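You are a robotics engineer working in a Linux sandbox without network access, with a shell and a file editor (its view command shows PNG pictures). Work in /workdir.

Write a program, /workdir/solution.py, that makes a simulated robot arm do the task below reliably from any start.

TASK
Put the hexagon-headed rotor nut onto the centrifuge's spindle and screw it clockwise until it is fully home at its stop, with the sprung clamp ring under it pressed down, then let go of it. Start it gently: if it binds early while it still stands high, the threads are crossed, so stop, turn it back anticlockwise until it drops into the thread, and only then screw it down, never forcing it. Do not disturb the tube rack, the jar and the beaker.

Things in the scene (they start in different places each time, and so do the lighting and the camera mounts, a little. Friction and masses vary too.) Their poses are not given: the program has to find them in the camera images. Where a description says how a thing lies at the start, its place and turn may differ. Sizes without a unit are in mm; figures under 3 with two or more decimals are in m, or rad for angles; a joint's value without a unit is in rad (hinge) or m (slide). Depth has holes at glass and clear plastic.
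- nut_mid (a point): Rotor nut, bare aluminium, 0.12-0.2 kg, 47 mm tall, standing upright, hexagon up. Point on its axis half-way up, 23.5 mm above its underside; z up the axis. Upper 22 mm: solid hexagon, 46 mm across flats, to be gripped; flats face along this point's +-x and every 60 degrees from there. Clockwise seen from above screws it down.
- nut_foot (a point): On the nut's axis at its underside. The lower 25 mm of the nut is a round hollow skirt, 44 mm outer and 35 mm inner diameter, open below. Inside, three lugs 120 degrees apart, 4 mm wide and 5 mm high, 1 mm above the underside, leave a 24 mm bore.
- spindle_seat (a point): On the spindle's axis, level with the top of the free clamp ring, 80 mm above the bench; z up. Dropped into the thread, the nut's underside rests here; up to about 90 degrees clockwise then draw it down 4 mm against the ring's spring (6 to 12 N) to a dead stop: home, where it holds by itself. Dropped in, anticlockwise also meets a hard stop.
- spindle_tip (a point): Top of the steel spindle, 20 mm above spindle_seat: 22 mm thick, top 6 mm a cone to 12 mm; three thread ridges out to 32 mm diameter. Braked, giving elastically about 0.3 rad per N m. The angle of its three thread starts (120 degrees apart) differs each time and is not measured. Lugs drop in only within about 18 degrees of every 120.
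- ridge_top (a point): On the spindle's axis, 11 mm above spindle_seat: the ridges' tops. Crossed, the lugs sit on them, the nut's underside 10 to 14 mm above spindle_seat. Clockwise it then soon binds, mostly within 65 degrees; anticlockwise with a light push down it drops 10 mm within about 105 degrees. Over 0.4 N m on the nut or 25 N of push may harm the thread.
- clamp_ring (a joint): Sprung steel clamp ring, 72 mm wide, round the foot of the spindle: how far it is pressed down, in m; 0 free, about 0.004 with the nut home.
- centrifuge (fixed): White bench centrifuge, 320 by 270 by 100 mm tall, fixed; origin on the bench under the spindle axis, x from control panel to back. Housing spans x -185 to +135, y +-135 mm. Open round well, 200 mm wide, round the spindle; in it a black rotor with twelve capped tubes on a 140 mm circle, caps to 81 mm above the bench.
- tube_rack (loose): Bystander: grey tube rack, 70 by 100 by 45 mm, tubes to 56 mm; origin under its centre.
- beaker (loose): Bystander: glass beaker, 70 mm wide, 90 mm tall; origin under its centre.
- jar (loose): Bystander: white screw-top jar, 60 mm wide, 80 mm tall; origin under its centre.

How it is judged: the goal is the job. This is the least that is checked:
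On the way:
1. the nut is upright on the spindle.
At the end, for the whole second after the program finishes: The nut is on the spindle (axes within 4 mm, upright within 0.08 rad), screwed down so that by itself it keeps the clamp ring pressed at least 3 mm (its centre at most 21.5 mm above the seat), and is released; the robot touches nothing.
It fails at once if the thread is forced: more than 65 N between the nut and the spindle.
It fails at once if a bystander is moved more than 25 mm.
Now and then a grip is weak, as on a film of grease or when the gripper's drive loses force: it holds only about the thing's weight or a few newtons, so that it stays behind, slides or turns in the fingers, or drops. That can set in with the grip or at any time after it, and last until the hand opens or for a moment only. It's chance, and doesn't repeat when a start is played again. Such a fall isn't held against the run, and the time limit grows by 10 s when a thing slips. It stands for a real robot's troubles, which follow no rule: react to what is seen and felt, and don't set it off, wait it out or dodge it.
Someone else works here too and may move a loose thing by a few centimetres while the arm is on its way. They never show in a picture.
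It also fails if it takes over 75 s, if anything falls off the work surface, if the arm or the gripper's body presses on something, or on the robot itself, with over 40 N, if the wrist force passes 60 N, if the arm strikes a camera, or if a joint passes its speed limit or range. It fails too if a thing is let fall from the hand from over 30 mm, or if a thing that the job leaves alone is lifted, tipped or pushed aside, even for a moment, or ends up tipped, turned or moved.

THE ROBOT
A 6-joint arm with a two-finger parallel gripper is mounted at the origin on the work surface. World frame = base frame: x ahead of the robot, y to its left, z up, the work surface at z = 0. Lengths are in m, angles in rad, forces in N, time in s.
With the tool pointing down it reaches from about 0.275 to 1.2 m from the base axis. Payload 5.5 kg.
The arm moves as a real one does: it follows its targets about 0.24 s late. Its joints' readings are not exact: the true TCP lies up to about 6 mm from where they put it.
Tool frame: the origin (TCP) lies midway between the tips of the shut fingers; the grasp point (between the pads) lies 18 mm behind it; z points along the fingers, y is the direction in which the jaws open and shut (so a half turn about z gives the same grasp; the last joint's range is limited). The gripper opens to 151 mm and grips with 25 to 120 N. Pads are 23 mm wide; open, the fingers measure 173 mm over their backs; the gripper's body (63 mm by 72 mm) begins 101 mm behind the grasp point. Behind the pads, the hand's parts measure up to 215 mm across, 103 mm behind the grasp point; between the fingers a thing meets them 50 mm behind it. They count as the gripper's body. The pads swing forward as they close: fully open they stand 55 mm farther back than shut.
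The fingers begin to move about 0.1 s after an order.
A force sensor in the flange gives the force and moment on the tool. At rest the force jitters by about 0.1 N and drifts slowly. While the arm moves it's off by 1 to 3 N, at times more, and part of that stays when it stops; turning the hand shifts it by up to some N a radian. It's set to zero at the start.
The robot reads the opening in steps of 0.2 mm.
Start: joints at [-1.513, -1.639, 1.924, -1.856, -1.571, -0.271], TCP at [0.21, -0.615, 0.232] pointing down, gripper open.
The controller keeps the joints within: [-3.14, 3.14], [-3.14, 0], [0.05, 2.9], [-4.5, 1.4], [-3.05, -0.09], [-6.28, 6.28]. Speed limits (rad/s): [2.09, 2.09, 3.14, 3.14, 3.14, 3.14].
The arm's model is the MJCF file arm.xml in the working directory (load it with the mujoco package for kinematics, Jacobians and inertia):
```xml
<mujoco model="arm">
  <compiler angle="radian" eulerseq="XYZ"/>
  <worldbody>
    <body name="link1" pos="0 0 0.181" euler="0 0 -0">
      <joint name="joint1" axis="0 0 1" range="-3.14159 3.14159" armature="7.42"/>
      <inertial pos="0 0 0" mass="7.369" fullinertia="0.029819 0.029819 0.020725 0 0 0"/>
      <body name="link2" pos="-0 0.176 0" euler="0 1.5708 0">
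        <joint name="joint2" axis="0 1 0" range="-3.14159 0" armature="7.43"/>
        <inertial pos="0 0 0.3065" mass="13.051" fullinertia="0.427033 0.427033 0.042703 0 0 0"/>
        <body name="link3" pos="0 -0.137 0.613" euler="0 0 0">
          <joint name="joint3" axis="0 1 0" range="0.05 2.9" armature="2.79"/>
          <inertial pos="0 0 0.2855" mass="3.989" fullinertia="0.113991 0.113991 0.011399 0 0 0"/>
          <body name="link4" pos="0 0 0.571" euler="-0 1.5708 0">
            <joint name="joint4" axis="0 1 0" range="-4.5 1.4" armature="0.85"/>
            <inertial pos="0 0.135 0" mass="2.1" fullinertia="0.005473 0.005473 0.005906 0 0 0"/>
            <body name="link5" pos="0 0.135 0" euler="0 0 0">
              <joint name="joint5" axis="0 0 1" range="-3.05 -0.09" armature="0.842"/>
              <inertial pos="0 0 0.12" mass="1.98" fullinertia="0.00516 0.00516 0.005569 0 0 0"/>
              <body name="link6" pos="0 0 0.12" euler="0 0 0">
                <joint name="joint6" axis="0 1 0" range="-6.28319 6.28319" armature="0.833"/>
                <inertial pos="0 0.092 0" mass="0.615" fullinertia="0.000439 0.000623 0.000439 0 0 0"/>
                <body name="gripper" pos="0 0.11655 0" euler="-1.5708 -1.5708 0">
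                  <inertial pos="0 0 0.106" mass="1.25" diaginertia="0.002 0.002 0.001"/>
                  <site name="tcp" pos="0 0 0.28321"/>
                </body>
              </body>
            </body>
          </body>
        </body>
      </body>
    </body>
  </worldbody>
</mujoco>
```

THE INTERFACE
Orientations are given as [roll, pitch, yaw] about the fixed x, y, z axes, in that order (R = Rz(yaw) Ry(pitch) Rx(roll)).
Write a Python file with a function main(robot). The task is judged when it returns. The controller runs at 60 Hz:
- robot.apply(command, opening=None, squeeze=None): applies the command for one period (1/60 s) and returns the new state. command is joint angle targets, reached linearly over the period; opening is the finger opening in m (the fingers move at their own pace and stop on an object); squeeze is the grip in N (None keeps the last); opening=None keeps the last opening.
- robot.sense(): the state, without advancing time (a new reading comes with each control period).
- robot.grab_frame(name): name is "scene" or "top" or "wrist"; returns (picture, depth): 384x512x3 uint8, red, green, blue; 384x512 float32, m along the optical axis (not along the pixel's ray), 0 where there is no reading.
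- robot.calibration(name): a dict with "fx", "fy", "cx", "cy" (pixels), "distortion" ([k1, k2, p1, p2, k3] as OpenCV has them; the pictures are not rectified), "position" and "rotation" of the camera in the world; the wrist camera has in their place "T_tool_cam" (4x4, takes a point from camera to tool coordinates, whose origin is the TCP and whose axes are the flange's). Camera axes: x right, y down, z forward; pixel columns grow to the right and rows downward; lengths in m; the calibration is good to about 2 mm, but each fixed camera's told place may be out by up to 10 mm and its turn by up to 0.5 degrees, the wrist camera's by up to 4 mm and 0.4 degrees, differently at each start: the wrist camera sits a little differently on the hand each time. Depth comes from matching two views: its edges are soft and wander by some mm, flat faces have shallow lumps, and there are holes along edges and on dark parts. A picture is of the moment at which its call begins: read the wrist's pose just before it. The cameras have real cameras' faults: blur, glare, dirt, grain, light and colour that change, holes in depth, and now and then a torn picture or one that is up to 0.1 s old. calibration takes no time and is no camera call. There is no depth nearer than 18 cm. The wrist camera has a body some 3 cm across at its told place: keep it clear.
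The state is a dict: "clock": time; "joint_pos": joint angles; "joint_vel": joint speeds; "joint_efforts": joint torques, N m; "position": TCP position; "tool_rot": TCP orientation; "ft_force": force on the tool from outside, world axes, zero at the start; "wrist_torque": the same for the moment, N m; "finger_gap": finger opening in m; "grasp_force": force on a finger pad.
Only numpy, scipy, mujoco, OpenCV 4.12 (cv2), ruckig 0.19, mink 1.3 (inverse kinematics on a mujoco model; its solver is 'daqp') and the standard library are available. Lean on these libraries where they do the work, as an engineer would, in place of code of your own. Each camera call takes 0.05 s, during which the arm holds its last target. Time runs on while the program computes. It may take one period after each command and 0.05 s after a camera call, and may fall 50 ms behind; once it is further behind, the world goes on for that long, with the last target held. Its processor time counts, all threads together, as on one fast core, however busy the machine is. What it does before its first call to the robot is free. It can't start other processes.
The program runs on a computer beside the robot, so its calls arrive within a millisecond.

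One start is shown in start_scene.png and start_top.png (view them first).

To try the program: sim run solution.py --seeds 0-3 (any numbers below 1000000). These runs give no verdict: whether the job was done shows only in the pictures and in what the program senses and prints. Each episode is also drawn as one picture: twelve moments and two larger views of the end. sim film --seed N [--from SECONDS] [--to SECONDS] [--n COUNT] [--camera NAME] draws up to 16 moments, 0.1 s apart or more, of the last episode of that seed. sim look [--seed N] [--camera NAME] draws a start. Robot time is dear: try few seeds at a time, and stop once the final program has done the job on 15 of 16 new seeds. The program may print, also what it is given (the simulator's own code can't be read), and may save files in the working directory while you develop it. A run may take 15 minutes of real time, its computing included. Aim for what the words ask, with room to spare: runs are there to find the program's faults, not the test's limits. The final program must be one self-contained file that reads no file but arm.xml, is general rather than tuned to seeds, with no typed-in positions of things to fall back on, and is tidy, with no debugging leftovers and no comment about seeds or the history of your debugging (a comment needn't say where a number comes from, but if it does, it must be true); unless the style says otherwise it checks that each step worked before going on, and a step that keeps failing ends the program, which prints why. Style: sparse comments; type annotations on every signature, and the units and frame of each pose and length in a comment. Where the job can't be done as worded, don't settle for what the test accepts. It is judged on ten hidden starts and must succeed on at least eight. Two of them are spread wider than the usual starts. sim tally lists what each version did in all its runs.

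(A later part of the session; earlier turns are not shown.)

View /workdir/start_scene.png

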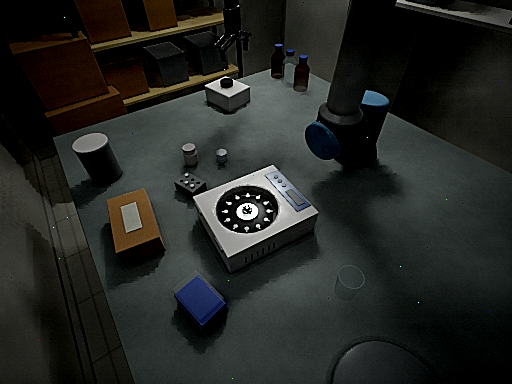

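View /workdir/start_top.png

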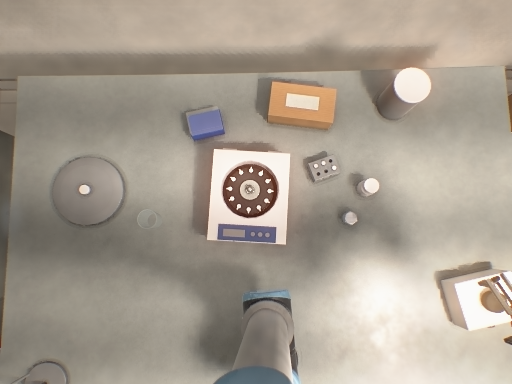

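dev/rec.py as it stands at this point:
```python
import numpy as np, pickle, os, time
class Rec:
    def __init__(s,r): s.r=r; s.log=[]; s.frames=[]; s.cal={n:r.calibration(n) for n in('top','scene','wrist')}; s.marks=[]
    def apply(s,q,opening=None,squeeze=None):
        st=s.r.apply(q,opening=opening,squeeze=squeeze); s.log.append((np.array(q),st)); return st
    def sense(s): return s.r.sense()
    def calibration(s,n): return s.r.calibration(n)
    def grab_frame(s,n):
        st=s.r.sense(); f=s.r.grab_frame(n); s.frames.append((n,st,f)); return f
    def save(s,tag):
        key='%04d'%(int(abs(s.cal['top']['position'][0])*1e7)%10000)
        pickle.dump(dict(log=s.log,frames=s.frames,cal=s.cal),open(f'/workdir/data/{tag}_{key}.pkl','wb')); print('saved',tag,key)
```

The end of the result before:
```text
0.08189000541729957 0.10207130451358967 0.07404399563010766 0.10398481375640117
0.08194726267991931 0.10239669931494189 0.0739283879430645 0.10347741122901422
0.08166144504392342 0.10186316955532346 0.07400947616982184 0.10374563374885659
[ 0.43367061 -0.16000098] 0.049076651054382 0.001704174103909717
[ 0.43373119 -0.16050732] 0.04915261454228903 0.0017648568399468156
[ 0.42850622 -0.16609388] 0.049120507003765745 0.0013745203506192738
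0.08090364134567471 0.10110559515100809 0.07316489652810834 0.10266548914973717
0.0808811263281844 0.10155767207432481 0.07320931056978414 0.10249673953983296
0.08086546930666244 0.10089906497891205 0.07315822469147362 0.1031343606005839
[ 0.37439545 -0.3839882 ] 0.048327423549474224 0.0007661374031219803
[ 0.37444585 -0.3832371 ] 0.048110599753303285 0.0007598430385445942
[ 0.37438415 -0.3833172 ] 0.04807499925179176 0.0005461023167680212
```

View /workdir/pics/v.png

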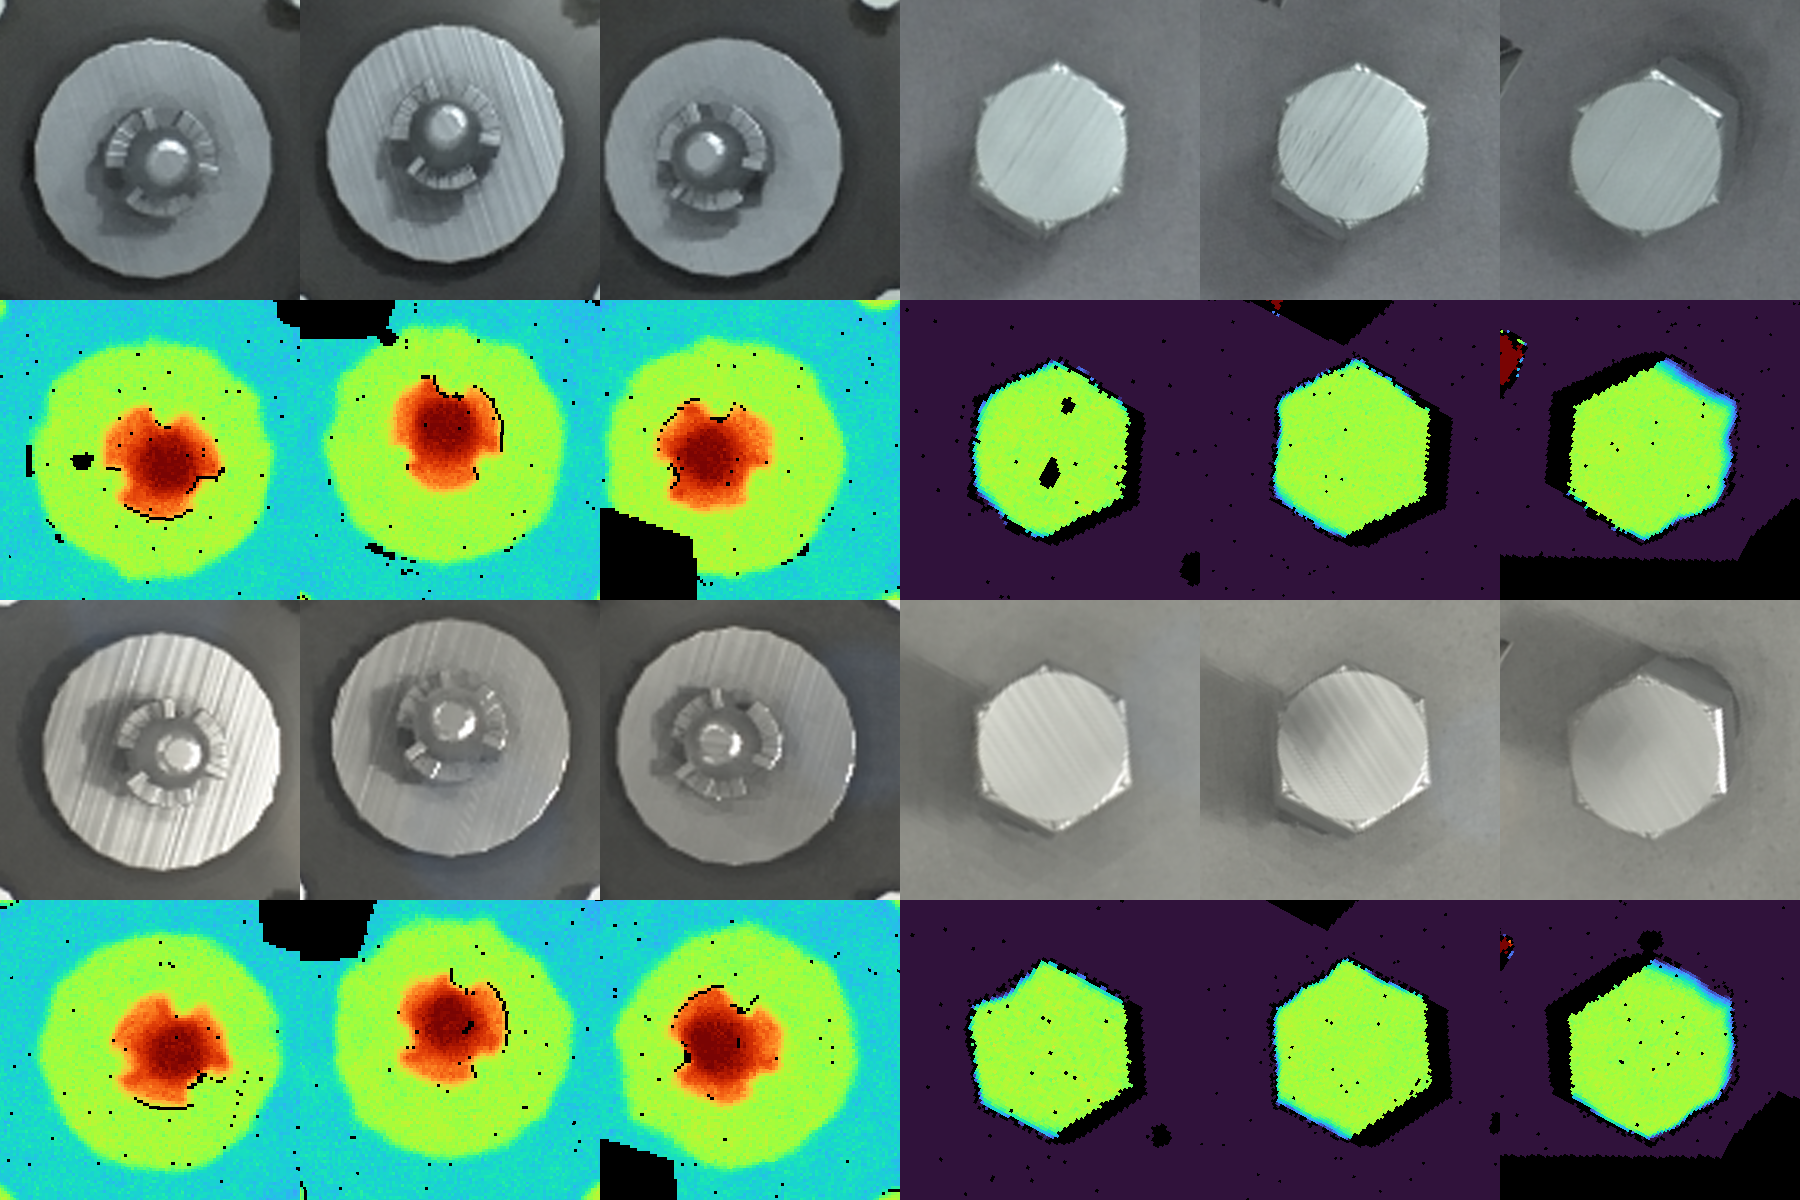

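```bash
cd /workdir; cat > solution.py <<'E'
"""Screw the rotor nut onto the centrifuge's spindle.

Lengths are in m, angles in rad, forces in N and moments in N m. Positions are in the
world frame unless a comment says otherwise. A hand pose is [x, y, z, yaw] of the TCP
with the tool pointing down; positive yaw is anticlockwise seen from above.
"""
from __future__ import annotations

from dataclasses import dataclass
from typing import Any

import cv2
import mink
import mujoco
import numpy as np
import ruckig
from scipy import ndimage
from scipy.optimize import least_squares
from scipy.spatial.transform import Rotation

Array = np.ndarray
DT = 1 / 60
IMAGE_SIZE = (512, 384)

NUT_HEIGHT = 0.047
NUT_FLATS = 0.046
NUT_FACE_RADIUS = 0.0227
RING_RADIUS = 0.036
SEAT_HEIGHT = 0.080
HOUSING_HEIGHT = 0.100

GRIP_HEIGHT = 0.012
OPENING = 0.085
SQUEEZE = 60.0
LEAD = 0.14
LEVER = 0.29


class StepFailed(Exception):
    """A step did not work; the message says why."""


def pose_matrix(position: Array, rpy: Array) -> Array:
    pose = np.eye(4)
    pose[:3, :3] = Rotation.from_euler("xyz", rpy).as_matrix()
    pose[:3, 3] = position
    return pose


def tool_axes(yaw: float) -> Array:
    return np.array([[np.cos(yaw), np.sin(yaw)], [np.sin(yaw), -np.cos(yaw)]])


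def directions(count: int) -> Array:
    angles = np.arange(count) * 2 * np.pi / count
    return np.c_[np.cos(angles), np.sin(angles)]


@dataclass
class View:
    grey: Array
    points: Array
    projection: Array

    def around(self, centre: Array, inner: float, outer: float) -> Array:
        distance = np.linalg.norm(self.points[:, :2] - centre[:2], axis=1)
        return self.points[(distance >= inner) & (distance < outer)]

    def circle(self, guess: Array, radius: float, search: float) -> tuple[Array, float]:
        cell = 0.0005
        reach = round(search / cell)
        half = reach + round(radius / cell) + 8
        corner = guess[:2] - half * cell
        plane = np.array([[cell, 0, corner[0]], [0, cell, corner[1]], [0, 0, guess[2]], [0, 0, 1]])
        flat = cv2.warpPerspective(self.grey, self.projection @ plane, (2 * half + 1,) * 2,
                                   flags=cv2.INTER_CUBIC | cv2.WARP_INVERSE_MAP)
        flat = cv2.GaussianBlur(flat, (0, 0), 0.8)
        gy, gx = np.gradient(flat)
        normals = directions(90)
        votes = np.zeros((2 * reach + 1,) * 2)
        for normal in normals:
            x, y = np.round(half + normal * radius / cell).astype(int)
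            window = np.s_[y - reach:y + reach + 1, x - reach:x + reach + 1]
            votes += np.sqrt(np.abs(gx[window] * normal[0] + gy[window] * normal[1]))
        start = np.array(np.unravel_index(votes.argmax(), votes.shape))[::-1] + half - reach

        radii = radius / cell + np.linspace(-4, 4, 33)
        spokes = start + normals[:, None] * radii[:, None]
        profiles = ndimage.map_coordinates(flat, [spokes[..., 1], spokes[..., 0]], order=3)
        edges = start + normals * radii[np.abs(np.gradient(profiles, axis=1)).argmax(1), None]
        fit = least_squares(lambda c: np.linalg.norm(edges - c, axis=1) - radius / cell,
                            start.astype(float), loss="cauchy", f_scale=0.6)
        return np.r_[corner + fit.x * cell, guess[2]], float(np.mean(np.abs(fit.fun) < 1.0))


class Camera:
    def __init__(self, robot: Any, name: str) -> None:
        self.robot, self.name = robot, name
        told = robot.calibration(name)
        self.on_hand = "T_tool_cam" in told
        self.mount = (np.array(told["T_tool_cam"]) if self.on_hand
                      else pose_matrix(told["position"], told["rotation"]))
        self.matrix = np.array([[told["fx"], 0, told["cx"]], [0, told["fy"], told["cy"]], [0, 0, 1]])
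        self.maps = cv2.initUndistortRectifyMap(self.matrix, np.array(told["distortion"]), None,
                                                self.matrix, IMAGE_SIZE, cv2.CV_32FC1)
        v, u = np.indices(IMAGE_SIZE[::-1])
        self.rays = (np.dstack([u, v, np.ones_like(u)]) @ np.linalg.inv(self.matrix).T).astype(np.float32)

    def look(self) -> View:
        pose = self.mount
        if self.on_hand:
            state = self.robot.sense()
            pose = pose_matrix(state["position"], state["tool_rot"]) @ pose
        picture, depth = self.robot.grab_frame(self.name)
        grey = cv2.remap(cv2.cvtColor(picture, cv2.COLOR_RGB2GRAY).astype(np.float32), *self.maps, cv2.INTER_LINEAR)
        depth = cv2.remap(depth, *self.maps, cv2.INTER_NEAREST)
        points = (self.rays * depth[..., None])[depth > 0] @ pose[:3, :3].T + pose[:3, 3]
        return View(grey, points, self.matrix @ np.linalg.inv(pose)[:3])


def levelled(points: Array) -> Array:
    bench = points[::13]
    bench = bench[np.abs(bench[:, 2]) < 0.03]
    basis = np.c_[bench[:, :2], np.ones(len(bench))]
    inliers = np.ones(len(bench), bool)
    for tolerance in (0.012, 0.006, 0.005):
        plane = np.linalg.lstsq(basis[inliers], bench[inliers, 2], rcond=None)[0]
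        inliers = np.abs(basis @ plane - bench[:, 2]) < tolerance
    return np.c_[points[:, :2], points[:, 2] - points[:, :2] @ plane[:2] - plane[2]]


class HeightMap:
    def __init__(self, points: Array, cell: float) -> None:
        points = points[(points[:, 2] > -0.02) & (np.abs(points[:, :2]).max(1) < 1.2)]
        self.cell, self.corner = cell, points[:, :2].min(0)
        index = ((points[:, :2] - self.corner) / cell).astype(int)
        heights = np.full(index.max(0) + 1, -1.0, np.float32)
        np.maximum.at(heights, tuple(index.T), points[:, 2].astype(np.float32))
        self.seen = heights > -1
        nearest = ndimage.distance_transform_edt(~self.seen, return_distances=False, return_indices=True)
        self.heights = heights[tuple(nearest)]

    def annulus(self, inner: float, outer: float) -> Array:
        size = int(outer / self.cell)
        distance = np.hypot(*np.mgrid[-size:size + 1, -size:size + 1]) * self.cell
        return ((distance >= inner) & (distance <= outer)).astype(np.uint8)

    def share(self, mask: Array, inner: float, outer: float) -> Array:
        kernel = self.annulus(inner, outer).astype(np.float32)
        hits, seen = (cv2.filter2D(m.astype(np.float32), -1, kernel, borderType=cv2.BORDER_CONSTANT)
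                      for m in (mask & self.seen, self.seen))
        return hits / np.maximum(seen, 0.5 * kernel.sum())

    def best(self, score: Array) -> tuple[Array, float]:
        index = np.unravel_index(cv2.GaussianBlur(score, (0, 0), 1).argmax(), score.shape)
        return np.r_[self.corner + (np.array(index) + 0.5) * self.cell, self.heights[index]], float(score[index])

    def well(self) -> tuple[Array, float]:
        rim = self.share(np.abs(self.heights - HOUSING_HEIGHT) < 0.01, 0.105, 0.13)
        return self.best(rim * self.share(np.abs(self.heights - 0.07) < 0.02, 0.04, 0.095))

    def nut(self) -> tuple[Array, float]:
        relief = cv2.morphologyEx(self.heights, cv2.MORPH_TOPHAT, self.annulus(0, 0.042))
        top = self.share(np.abs(relief - NUT_HEIGHT) < 0.009, 0, 0.019)
        return self.best(top * self.share(relief < 0.02, 0.034, 0.046))


def measure_seat(view: View, guess: Array) -> Array:
    centre, _ = view.circle(np.r_[guess[:2], SEAT_HEIGHT], RING_RADIUS, 0.025)
    face = view.around(centre, 0.021, 0.033)
    if len(face) < 200:
        raise StepFailed("no depth on the clamp ring")
    centre, quality = view.circle(np.r_[centre[:2], np.median(face[:, 2])], RING_RADIUS, 0.005)
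    if quality < 0.6 or abs(centre[2] - SEAT_HEIGHT) > 0.015:
        raise StepFailed("the clamp ring is not in view")
    return centre


def measure_nut(view: View, guess: Array) -> tuple[Array, float]:
    near = view.around(guess, 0, 0.036)
    core = view.around(guess, 0, 0.015)
    if len(core) < 60:
        raise StepFailed("no depth on the nut")
    top = near[np.abs(near[:, 2] - np.median(core[:, 2])) < 0.004]
    middle = np.r_[top[:, :2].mean(0), np.median(top[:, 2])]
    centre, quality = view.circle(middle, NUT_FACE_RADIUS, 0.005)
    offsets = (top[:, 0] - centre[0]) + 1j * (top[:, 1] - centre[1])
    rim = offsets[(np.abs(offsets) > 0.018) & (np.abs(offsets) < 0.029)]
    harmonic = np.mean((rim / np.abs(rim)) ** 6)
    print("  nut", np.round(centre * 1000, 1), np.round((centre - middle)[:2] * 1000, 1), round(quality, 2), round(abs(harmonic), 2), np.degrees(np.angle(-harmonic) / 6).round(1), len(top))
    return centre, float(np.angle(-harmonic) / 6)


class Arm:
    def __init__(self, robot: Any, model: mujoco.MjModel) -> None:
        self.robot = robot
        self.state = robot.sense()
        self.config = mink.Configuration(model, self.state["joint_pos"])
        self.task = mink.FrameTask("tcp", "site", position_cost=1.0, orientation_cost=1.0)
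        self.goal = np.r_[self.state["position"], self.state["tool_rot"][2]]
        self.opening, self.squeeze = 0.151, SQUEEZE
        self.history: list[Array] = []
        self.bias = np.zeros((3, 4))

    @property
    def pose(self) -> Array:
        lag = (self.state["tool_rot"][2] - self.goal[3] + np.pi) % (2 * np.pi) - np.pi
        return np.r_[self.state["position"], self.goal[3] + lag]

    def step(self, goal: Array) -> None:
        command = goal + (goal - self.goal) * LEAD / DT
        self.goal = np.array(goal)
        self.task.set_target(mink.SE3.from_matrix(pose_matrix(command[:3], [np.pi, 0, command[3]])))
        for _ in range(2):
            self.config.integrate_inplace(mink.solve_ik(self.config, [self.task], 1.0, "daqp", 1e-9), 1.0)
        self.state = self.robot.apply(self.config.q, opening=self.opening, squeeze=self.squeeze)
        yaw, moment = self.pose[3], self.state["wrist_torque"]
        self.history.append(np.array([1, np.cos(yaw), np.sin(yaw), -moment[1] / LEVER, moment[0] / LEVER,
                                      self.state["ft_force"][2], moment[2]]))

    def hold(self, seconds: float) -> None:
        for _ in range(round(seconds / DT)):
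            self.step(self.goal)

    def move(self, goal: Array, speed: float = 0.45, acceleration: float = 1.2) -> None:
        request = ruckig.InputParameter(4)
        request.current_position, request.target_position = list(self.goal), list(goal)
        request.max_velocity = [speed] * 3 + [2.0]
        request.max_acceleration = [acceleration] * 3 + [6.0]
        request.max_jerk = [6 * acceleration] * 3 + [40.0]
        request.synchronization = ruckig.Synchronization.Phase
        path = ruckig.Trajectory(4)
        ruckig.Ruckig(4).calculate(request, path)
        for time in np.arange(DT, path.duration + DT, DT):
            self.step(np.array(path.at_time(min(time, path.duration))[0]))

    def load(self, samples: int = 3) -> Array:
        recent = np.mean(self.history[-samples:], axis=0)
        return recent[3:] - recent[:3] @ self.bias

    def learn_bias(self, since: int) -> None:
        data = np.array(self.history[since:])
        self.bias = np.linalg.lstsq(data[:, :3], data[:, 3:], rcond=None)[0]

    def tare(self) -> None:
        self.hold(0.6)
        self.bias[0] += self.load(18)


def main(robot: Any) -> None:
    arm = Arm(robot, mujoco.MjModel.from_xml_path("arm.xml"))
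    top, wrist = Camera(robot, "top"), Camera(robot, "wrist")
    bench = HeightMap(levelled(top.look().points), 0.005)
    (well, a), (nut, b) = bench.well(), bench.nut()
    print(well, a, nut, b)
    rows, seen = [], []
    for yaw in (-2.1, 0.0, 2.1):
        arm.move(np.r_[well[:2], 0.145, yaw])
        arm.hold(0.35)
        if not rows:
            since = len(arm.history)
        seen.append(measure_seat(wrist.look(), well))
        rows.append(np.c_[np.eye(2), -tool_axes(arm.pose[3])])
    arm.learn_bias(since)
    seen = np.array(seen)
    fit, res = np.linalg.lstsq(np.vstack(rows), seen[:, :2].ravel(), rcond=None)[:2]
    seat = np.r_[fit[:2], seen[:, 2].mean()]
    wrist.mount[:2, 3] += fit[2:]
    print("seat", seat, "cam", fit[2:] * 1000, "res", np.sqrt(res) * 1000, seen[:, 2])
    arm.opening = OPENING
    arm.move(np.r_[nut[:2], 0.16, 0.0])
    arm.hold(0.35)
    view = wrist.look()
    nut, b = HeightMap(view.points, 0.003).nut()
    nut, flat = measure_nut(view, nut)
    yaw = (flat + np.pi / 2 + np.pi / 6) % (np.pi / 3) - np.pi / 6
    arm.move(np.r_[nut[:2], nut[2] + 0.055, yaw])
    arm.hold(0.35)
    nut, flat = measure_nut(wrist.look(), nut)
    z = nut[2] - NUT_HEIGHT + GRIP_HEIGHT
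    arm.move(np.r_[nut[:2], z, yaw], 0.12)
    arm.hold(0.3)
    wrist.look()
    arm.opening = 0.03
    arm.hold(1.0)
    wrist.look()
    print("gap", arm.state["finger_gap"], arm.state["grasp_force"])
    arm.move(np.r_[nut[:2], 0.13, yaw], 0.25)
    arm.move(np.r_[seat[:2], 0.13, 0.0], 0.3)
    base = seat[2] + GRIP_HEIGHT
    arm.move(np.r_[seat[:2], base + 0.023, 0.0])
    arm.tare()
    wrist.look()

    def comply(push: float, spin: float) -> Array:
        load = arm.load()
        velocity = np.r_[np.clip(0.0002 * load[:2], -0.002, 0.002), np.clip(0.0004 * (load[2] - push), -0.003, 0.004), spin]
        arm.step(arm.goal + velocity * DT)
        return load

    def height() -> float:
        return arm.pose[2] - base

    for _ in range(720):
        if comply(6, 0)[2] > 4 or height() < -0.002:
            break
    print("landed", arm.state["clock"], height())
    for _ in range(800):
        load = arm.load()
        if height() < 0.001:
            break
        comply(6, 0.3 if load[2] > 3 and load[3] > -0.12 else 0)
    print("dropped", arm.state["clock"], height())
    wrist.look()
    for _ in range(600):
        if comply(4, -0.25)[3] > 0.25:
            break
    print("home", arm.state["clock"], height())
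    arm.hold(0.5)
    wrist.look()
    arm.opening = OPENING
    arm.hold(0.8)
    arm.move(np.r_[seat[:2], 0.18, arm.goal[3]])
    arm.hold(0.35)
    print(measure_nut(wrist.look(), seat)[0] - seat)
E
cat > dev/run.py <<'E'
import sys,traceback; sys.path[:0]=['/workdir/dev','/workdir']
import solution; from rec import Rec
def main(r):
    r=Rec(r)
    try: solution.main(r)
    except Exception: print(traceback.format_exc())
    r.save('r')
E
cat > dev/off.py <<'E'
import sys; sys.path[:0]=['/workdir/dev','/workdir']
import pickle,numpy as np,time,solution as S
class Fake:
    def __init__(s,d): s.d=d; s.i=0
    def calibration(s,n): return s.d['cal'][n]
    def sense(s): return s.d['frames'][s.i][1]
    def grab_frame(s,n): return s.d['frames'][s.i][2]
def views(fn):
    d=pickle.load(open(fn,'rb'));f=Fake(d);C={n:S.Camera(f,n) for n in d['cal']}
    for i,(n,s,_) in enumerate(d['frames']):
        f.i=i; yield n,s,C[n].look()
if __name__=='__main__':
  for k in('1827','1187'):
    for i,(n,s,v) in enumerate(views(f'data/p1_{k}.pkl')):
        t=time.time()
        if i<2: h=S.HeightMap(S.levelled(v.points),.005);print(h.well(),h.nut())
        elif i<8: print(S.measure_seat(v,s['position'])*1000)
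        else: g,q=S.HeightMap(v.points,.003).nut();print(q,end='');S.measure_nut(v,g)
        print('   %.3f s'%(time.time()-t))
E
python dev/off.py
```

```text
(array([0.57828523, 0.14820978, 0.09545006]), 0.9877470135688782) (array([ 0.42328523, -0.14679022,  0.05146508]), 0.7777777910232544)
   0.080 s
(array([0.58953546, 0.13922723, 0.10202564]), 0.9987228512763977) (array([ 0.43453546, -0.16077277,  0.04667826]), 0.9672130942344666)
   0.106 s
[590.52464456 133.95701601  81.94615571]
   0.024 s
[590.53045605 133.8417786   81.9310186 ]
   0.022 s
Traceback (most recent call last):
  File "/workdir/dev/off.py", line 17, in <module>
    elif i<8: print(S.measure_seat(v,s['position'])*1000)
                    ~~~~~~~~~~~~~~^^^^^^^^^^^^^^^^^
  File "/workdir/solution.py", line 175, in measure_seat
    raise StepFailed("the clamp ring is not in view")
solution.StepFailed: the clamp ring is not in view
```

```bash
cd /workdir; cat > dev/t.py <<'E'
from off import *
for k in('1827','1187'):
    for i,(n,s,v) in enumerate(views(f'data/p1_{k}.pkl')):
        if i<2: continue
        if i<8:
            c,q=v.circle(np.r_[s['position'][:2],.081],.036,.025);print(c*1000,q,[round(v.circle(c,r,.003)[1],2) for r in(.035,.0353,.0356,.036,.0364)])
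        else: g,q=S.HeightMap(v.points,.003).nut();print(round(q,2),end='');c,_=S.measure_nut(v,g);print([round(v.circle(c,r,.003)[1],2) for r in(.022,.0223,.0226,.023,.0234)])
E
python dev/t.py
```

```text
[590.66485874 134.42755144  81.        ] 0.7888888888888889 [0.44, 0.74, 0.99, 0.76, 0.43]
[590.63405494 134.32018292  81.        ] 0.8222222222222222 [0.48, 0.78, 0.98, 0.77, 0.48]
[585.35982316 137.07221901  81.        ] 0.5888888888888889 [0.52, 0.87, 1.0, 0.59, 0.41]
[585.38195124 137.10750036  81.        ] 0.6 [0.51, 0.88, 1.0, 0.6, 0.43]
[583.04289259 132.44658294  81.        ] 0.6888888888888889 [0.51, 0.83, 0.99, 0.61, 0.43]
[582.66515953 132.09641082  81.        ] 0.6555555555555556 [0.49, 0.77, 1.0, 0.66, 0.43]
0.97  nut [ 432.3 -159.6   49.1] [-1.5 -0. ] 0.79 0.09 22.2 1660
[0.51, 0.7, 0.79, 0.52, 0.42]
0.97  nut [ 432.3 -159.6   49.2] [-1.4  0.1] 0.78 0.08 23.7 1691
[0.41, 0.69, 0.79, 0.53, 0.42]
0.97  nut [ 432.1 -159.6   49.2] [-1.6  0.5] 0.79 0.12 25.3 2816
[0.47, 0.8, 0.81, 0.47, 0.37]
0.97  nut [ 432.1 -159.5   49.2] [-1.7  0.4] 0.74 0.13 26.9 2787
[0.46, 0.78, 0.8, 0.49, 0.38]
0.9  nut [ 429.9 -167.2   49.2] [ 1.4 -0.4] 0.7 0.13 26.7 2523
[0.53, 0.73, 0.74, 0.51, 0.39]
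0.9  nut [ 429.9 -167.2   49.3] [ 0.9 -0.4] 0.7 0.12 26.3 2549
[0.53, 0.7, 0.73, 0.52, 0.39]
[596.13909627  63.74346656  81.        ] 0.5555555555555556 [0.64, 0.93, 0.96, 0.52, 0.39]
[596.11604438  63.68455535  81.        ] 0.5222222222222223 [0.58, 0.92, 0.97, 0.52, 0.37]
[594.52991783  61.5859385   81.        ] 0.5777777777777777 [0.56, 0.93, 0.99, 0.57, 0.42]
[594.52352778  61.59002305  81.        ] 0.5666666666666667 [0.57, 0.93, 0.99, 0.58, 0.41]
[597.04852888  60.1244723   81.        ] 0.5222222222222223 [0.48, 0.89, 0.98, 0.58, 0.4]
[597.11808724  60.13406177  81.        ] 0.5444444444444444 [0.5, 0.9, 0.99, 0.58, 0.41]
0.97  nut [ 373.6 -383.2   48.4] [-0.9  0.6] 0.63 0.15 -25.5 1683
[0.5, 0.63, 0.68, 0.52, 0.5]
0.98  nut [ 373.5 -383.2   48.3] [-0.8  0.4] 0.7 0.13 -25.5 1695
[0.51, 0.63, 0.68, 0.51, 0.52]
0.98  nut [ 373.4 -382.6   48.1] [-1.   0.3] 0.67 0.15 -25.9 2761
[0.53, 0.6, 0.67, 0.57, 0.46]
0.97  nut [ 373.4 -382.6   48.2] [ 0.1 -0.2] 0.69 0.19 -26.2 2509
[0.53, 0.64, 0.67, 0.53, 0.42]
0.96  nut [ 376.4 -384.3   48.1] [ 2.  -0.6] 0.64 0.09 -29.2 2487
[0.37, 0.51, 0.6, 0.57, 0.41]
0.95  nut [ 376.4 -384.3   48.1] [ 1.9 -0.5] 0.63 0.11 -28.8 2509
[0.33, 0.49, 0.58, 0.54, 0.44]
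```

```bash
cd /workdir; python - <<'E'
s=open('solution.py').read()
s=s.replace("NUT_FACE_RADIUS = 0.0227","NUT_FACE_RADIUS = 0.0225").replace("RING_RADIUS = 0.036","RING_RADIUS = 0.0355")
s=s.replace('''    offsets = (top[:, 0] - centre[0]) + 1j * (top[:, 1] - centre[1])
    rim = offsets[(np.abs(offsets) > 0.018) & (np.abs(offsets) < 0.029)]
    harmonic = np.mean((rim / np.abs(rim)) ** 6)
''','''    normals = directions(72)
    extent = np.percentile((top[:, :2] - centre[:2]) @ normals.T, 99.5, axis=0)
    harmonic = np.mean(extent * (normals @ [1, 1j]) ** 6) * 1000
''')
open('solution.py','w').write(s)
E
python dev/t.py | grep nut; sim run dev/run.py --seeds 1-2
```

```text
0.97  nut [ 432.4 -159.7   49.1] [-1.4 -0.2] 0.77 0.22 24.5 1660
0.97  nut [ 432.4 -159.7   49.2] [-1.4 -0. ] 0.79 0.24 24.5 1691
0.97  nut [ 432.1 -159.7   49.2] [-1.6  0.4] 0.81 0.32 25.6 2816
0.97  nut [ 432.1 -159.6   49.2] [-1.7  0.3] 0.79 0.35 26.6 2787
0.9  nut [ 430.1 -167.3   49.2] [ 1.6 -0.5] 0.72 0.34 26.2 2523
0.9  nut [ 430.1 -167.2   49.3] [ 1.1 -0.5] 0.71 0.33 26.7 2549
0.97  nut [ 373.4 -383.2   48.4] [-1.1  0.6] 0.67 0.33 -25.6 1683
0.98  nut [ 373.4 -383.2   48.3] [-0.9  0.4] 0.7 0.34 -26.4 1695
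0.98  nut [ 373.3 -382.6   48.1] [-1.2  0.3] 0.69 0.4 -26.4 2761
0.97  nut [ 373.3 -382.6   48.2] [-0.  -0.2] 0.69 0.38 -27.3 2509
0.96  nut [ 376.5 -384.4   48.1] [ 2.  -0.7] 0.59 0.25 -28.4 2487
0.95  nut [ 376.5 -384.4   48.1] [ 2.  -0.6] 0.57 0.31 -28.3 2509
seed 1: ran (42.35 s, 0.05 s of it while the program computed)
  peaks (forces smoothed over 0.04 s; joint_speed as a share of its limit): {'wrist_N': 13.2, 'joint_speed': 0.64}
  printed:
    [0.57828523 0.14820978 0.09545006] 0.9877470135688782 [ 0.42328523 -0.14679022  0.05146508] 0.7777777910232544
    seat [0.58665084 0.13333232 0.08193443] cam [0.83407761 3.81735489] res [0.05632787] [0.08200808 0.08184128 0.08195393]
      nut [ 431.2 -163.4   49.1] [-1.7  0.2] 0.77 0.3 27.7 1698
      nut [ 431.  -163.4   49.1] [-1.6 -0.1] 0.79 0.37 24.8 2415
    gap 0.044652 61.55066566536334
    landed 18.2 0.016281514967821903
    dropped 31.5333 0.005723742388447264
    home 38.5167 0.002367195027519739
      nut [586.4 133.4 125.4] [-1.4  1.3] 0.76 0.35 -28.8 2426
    [-2.60119456e-04  6.51585122e-05  4.34997602e-02]
    saved r 1827
seed 2: ran (37.97 s, 0.07 s of it while the program computed)
  peaks (forces smoothed over 0.04 s; joint_speed as a share of its limit): {'wrist_N': 9.91, 'joint_speed': 0.64}; upsets: ['nut was moved 19 mm at 7.6 s']
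  printed:
    [0.59902807 0.06523187 0.09250844] 0.9879356622695923 [ 0.36402807 -0.36976813  0.04174346] 1.0
    seat [0.59670786 0.06154396 0.08083518] cam [ 1.85550188 -0.17824074] res [0.0447479] [0.08087798 0.08082912 0.08079844]
      nut [ 375.1 -383.9   48.2] [-1.3 -0.1] 0.69 0.33 -26.2 1746
      nut [ 375.1 -383.4   48. ] [-1.5 -0.1] 0.71 0.4 -26.0 2454
    gap 0.044469 62.468791007995605
    landed 20.7333 0.010770524549224975
    dropped 28.4833 0.0009644167850224594
    home 34.1 -0.0031585141449149284
      nut [596.5  61.6 124.3] [-1.5  0.4] 0.63 0.31 21.5 2424
    [-2.03905613e-04  9.89829219e-05  4.34622051e-02]
    saved r 1187
seed 1 drawn, picture: /workdir/pics/film_6_1.png
seed 2 drawn, picture: /workdir/pics/film_6_2.png
2 run
```

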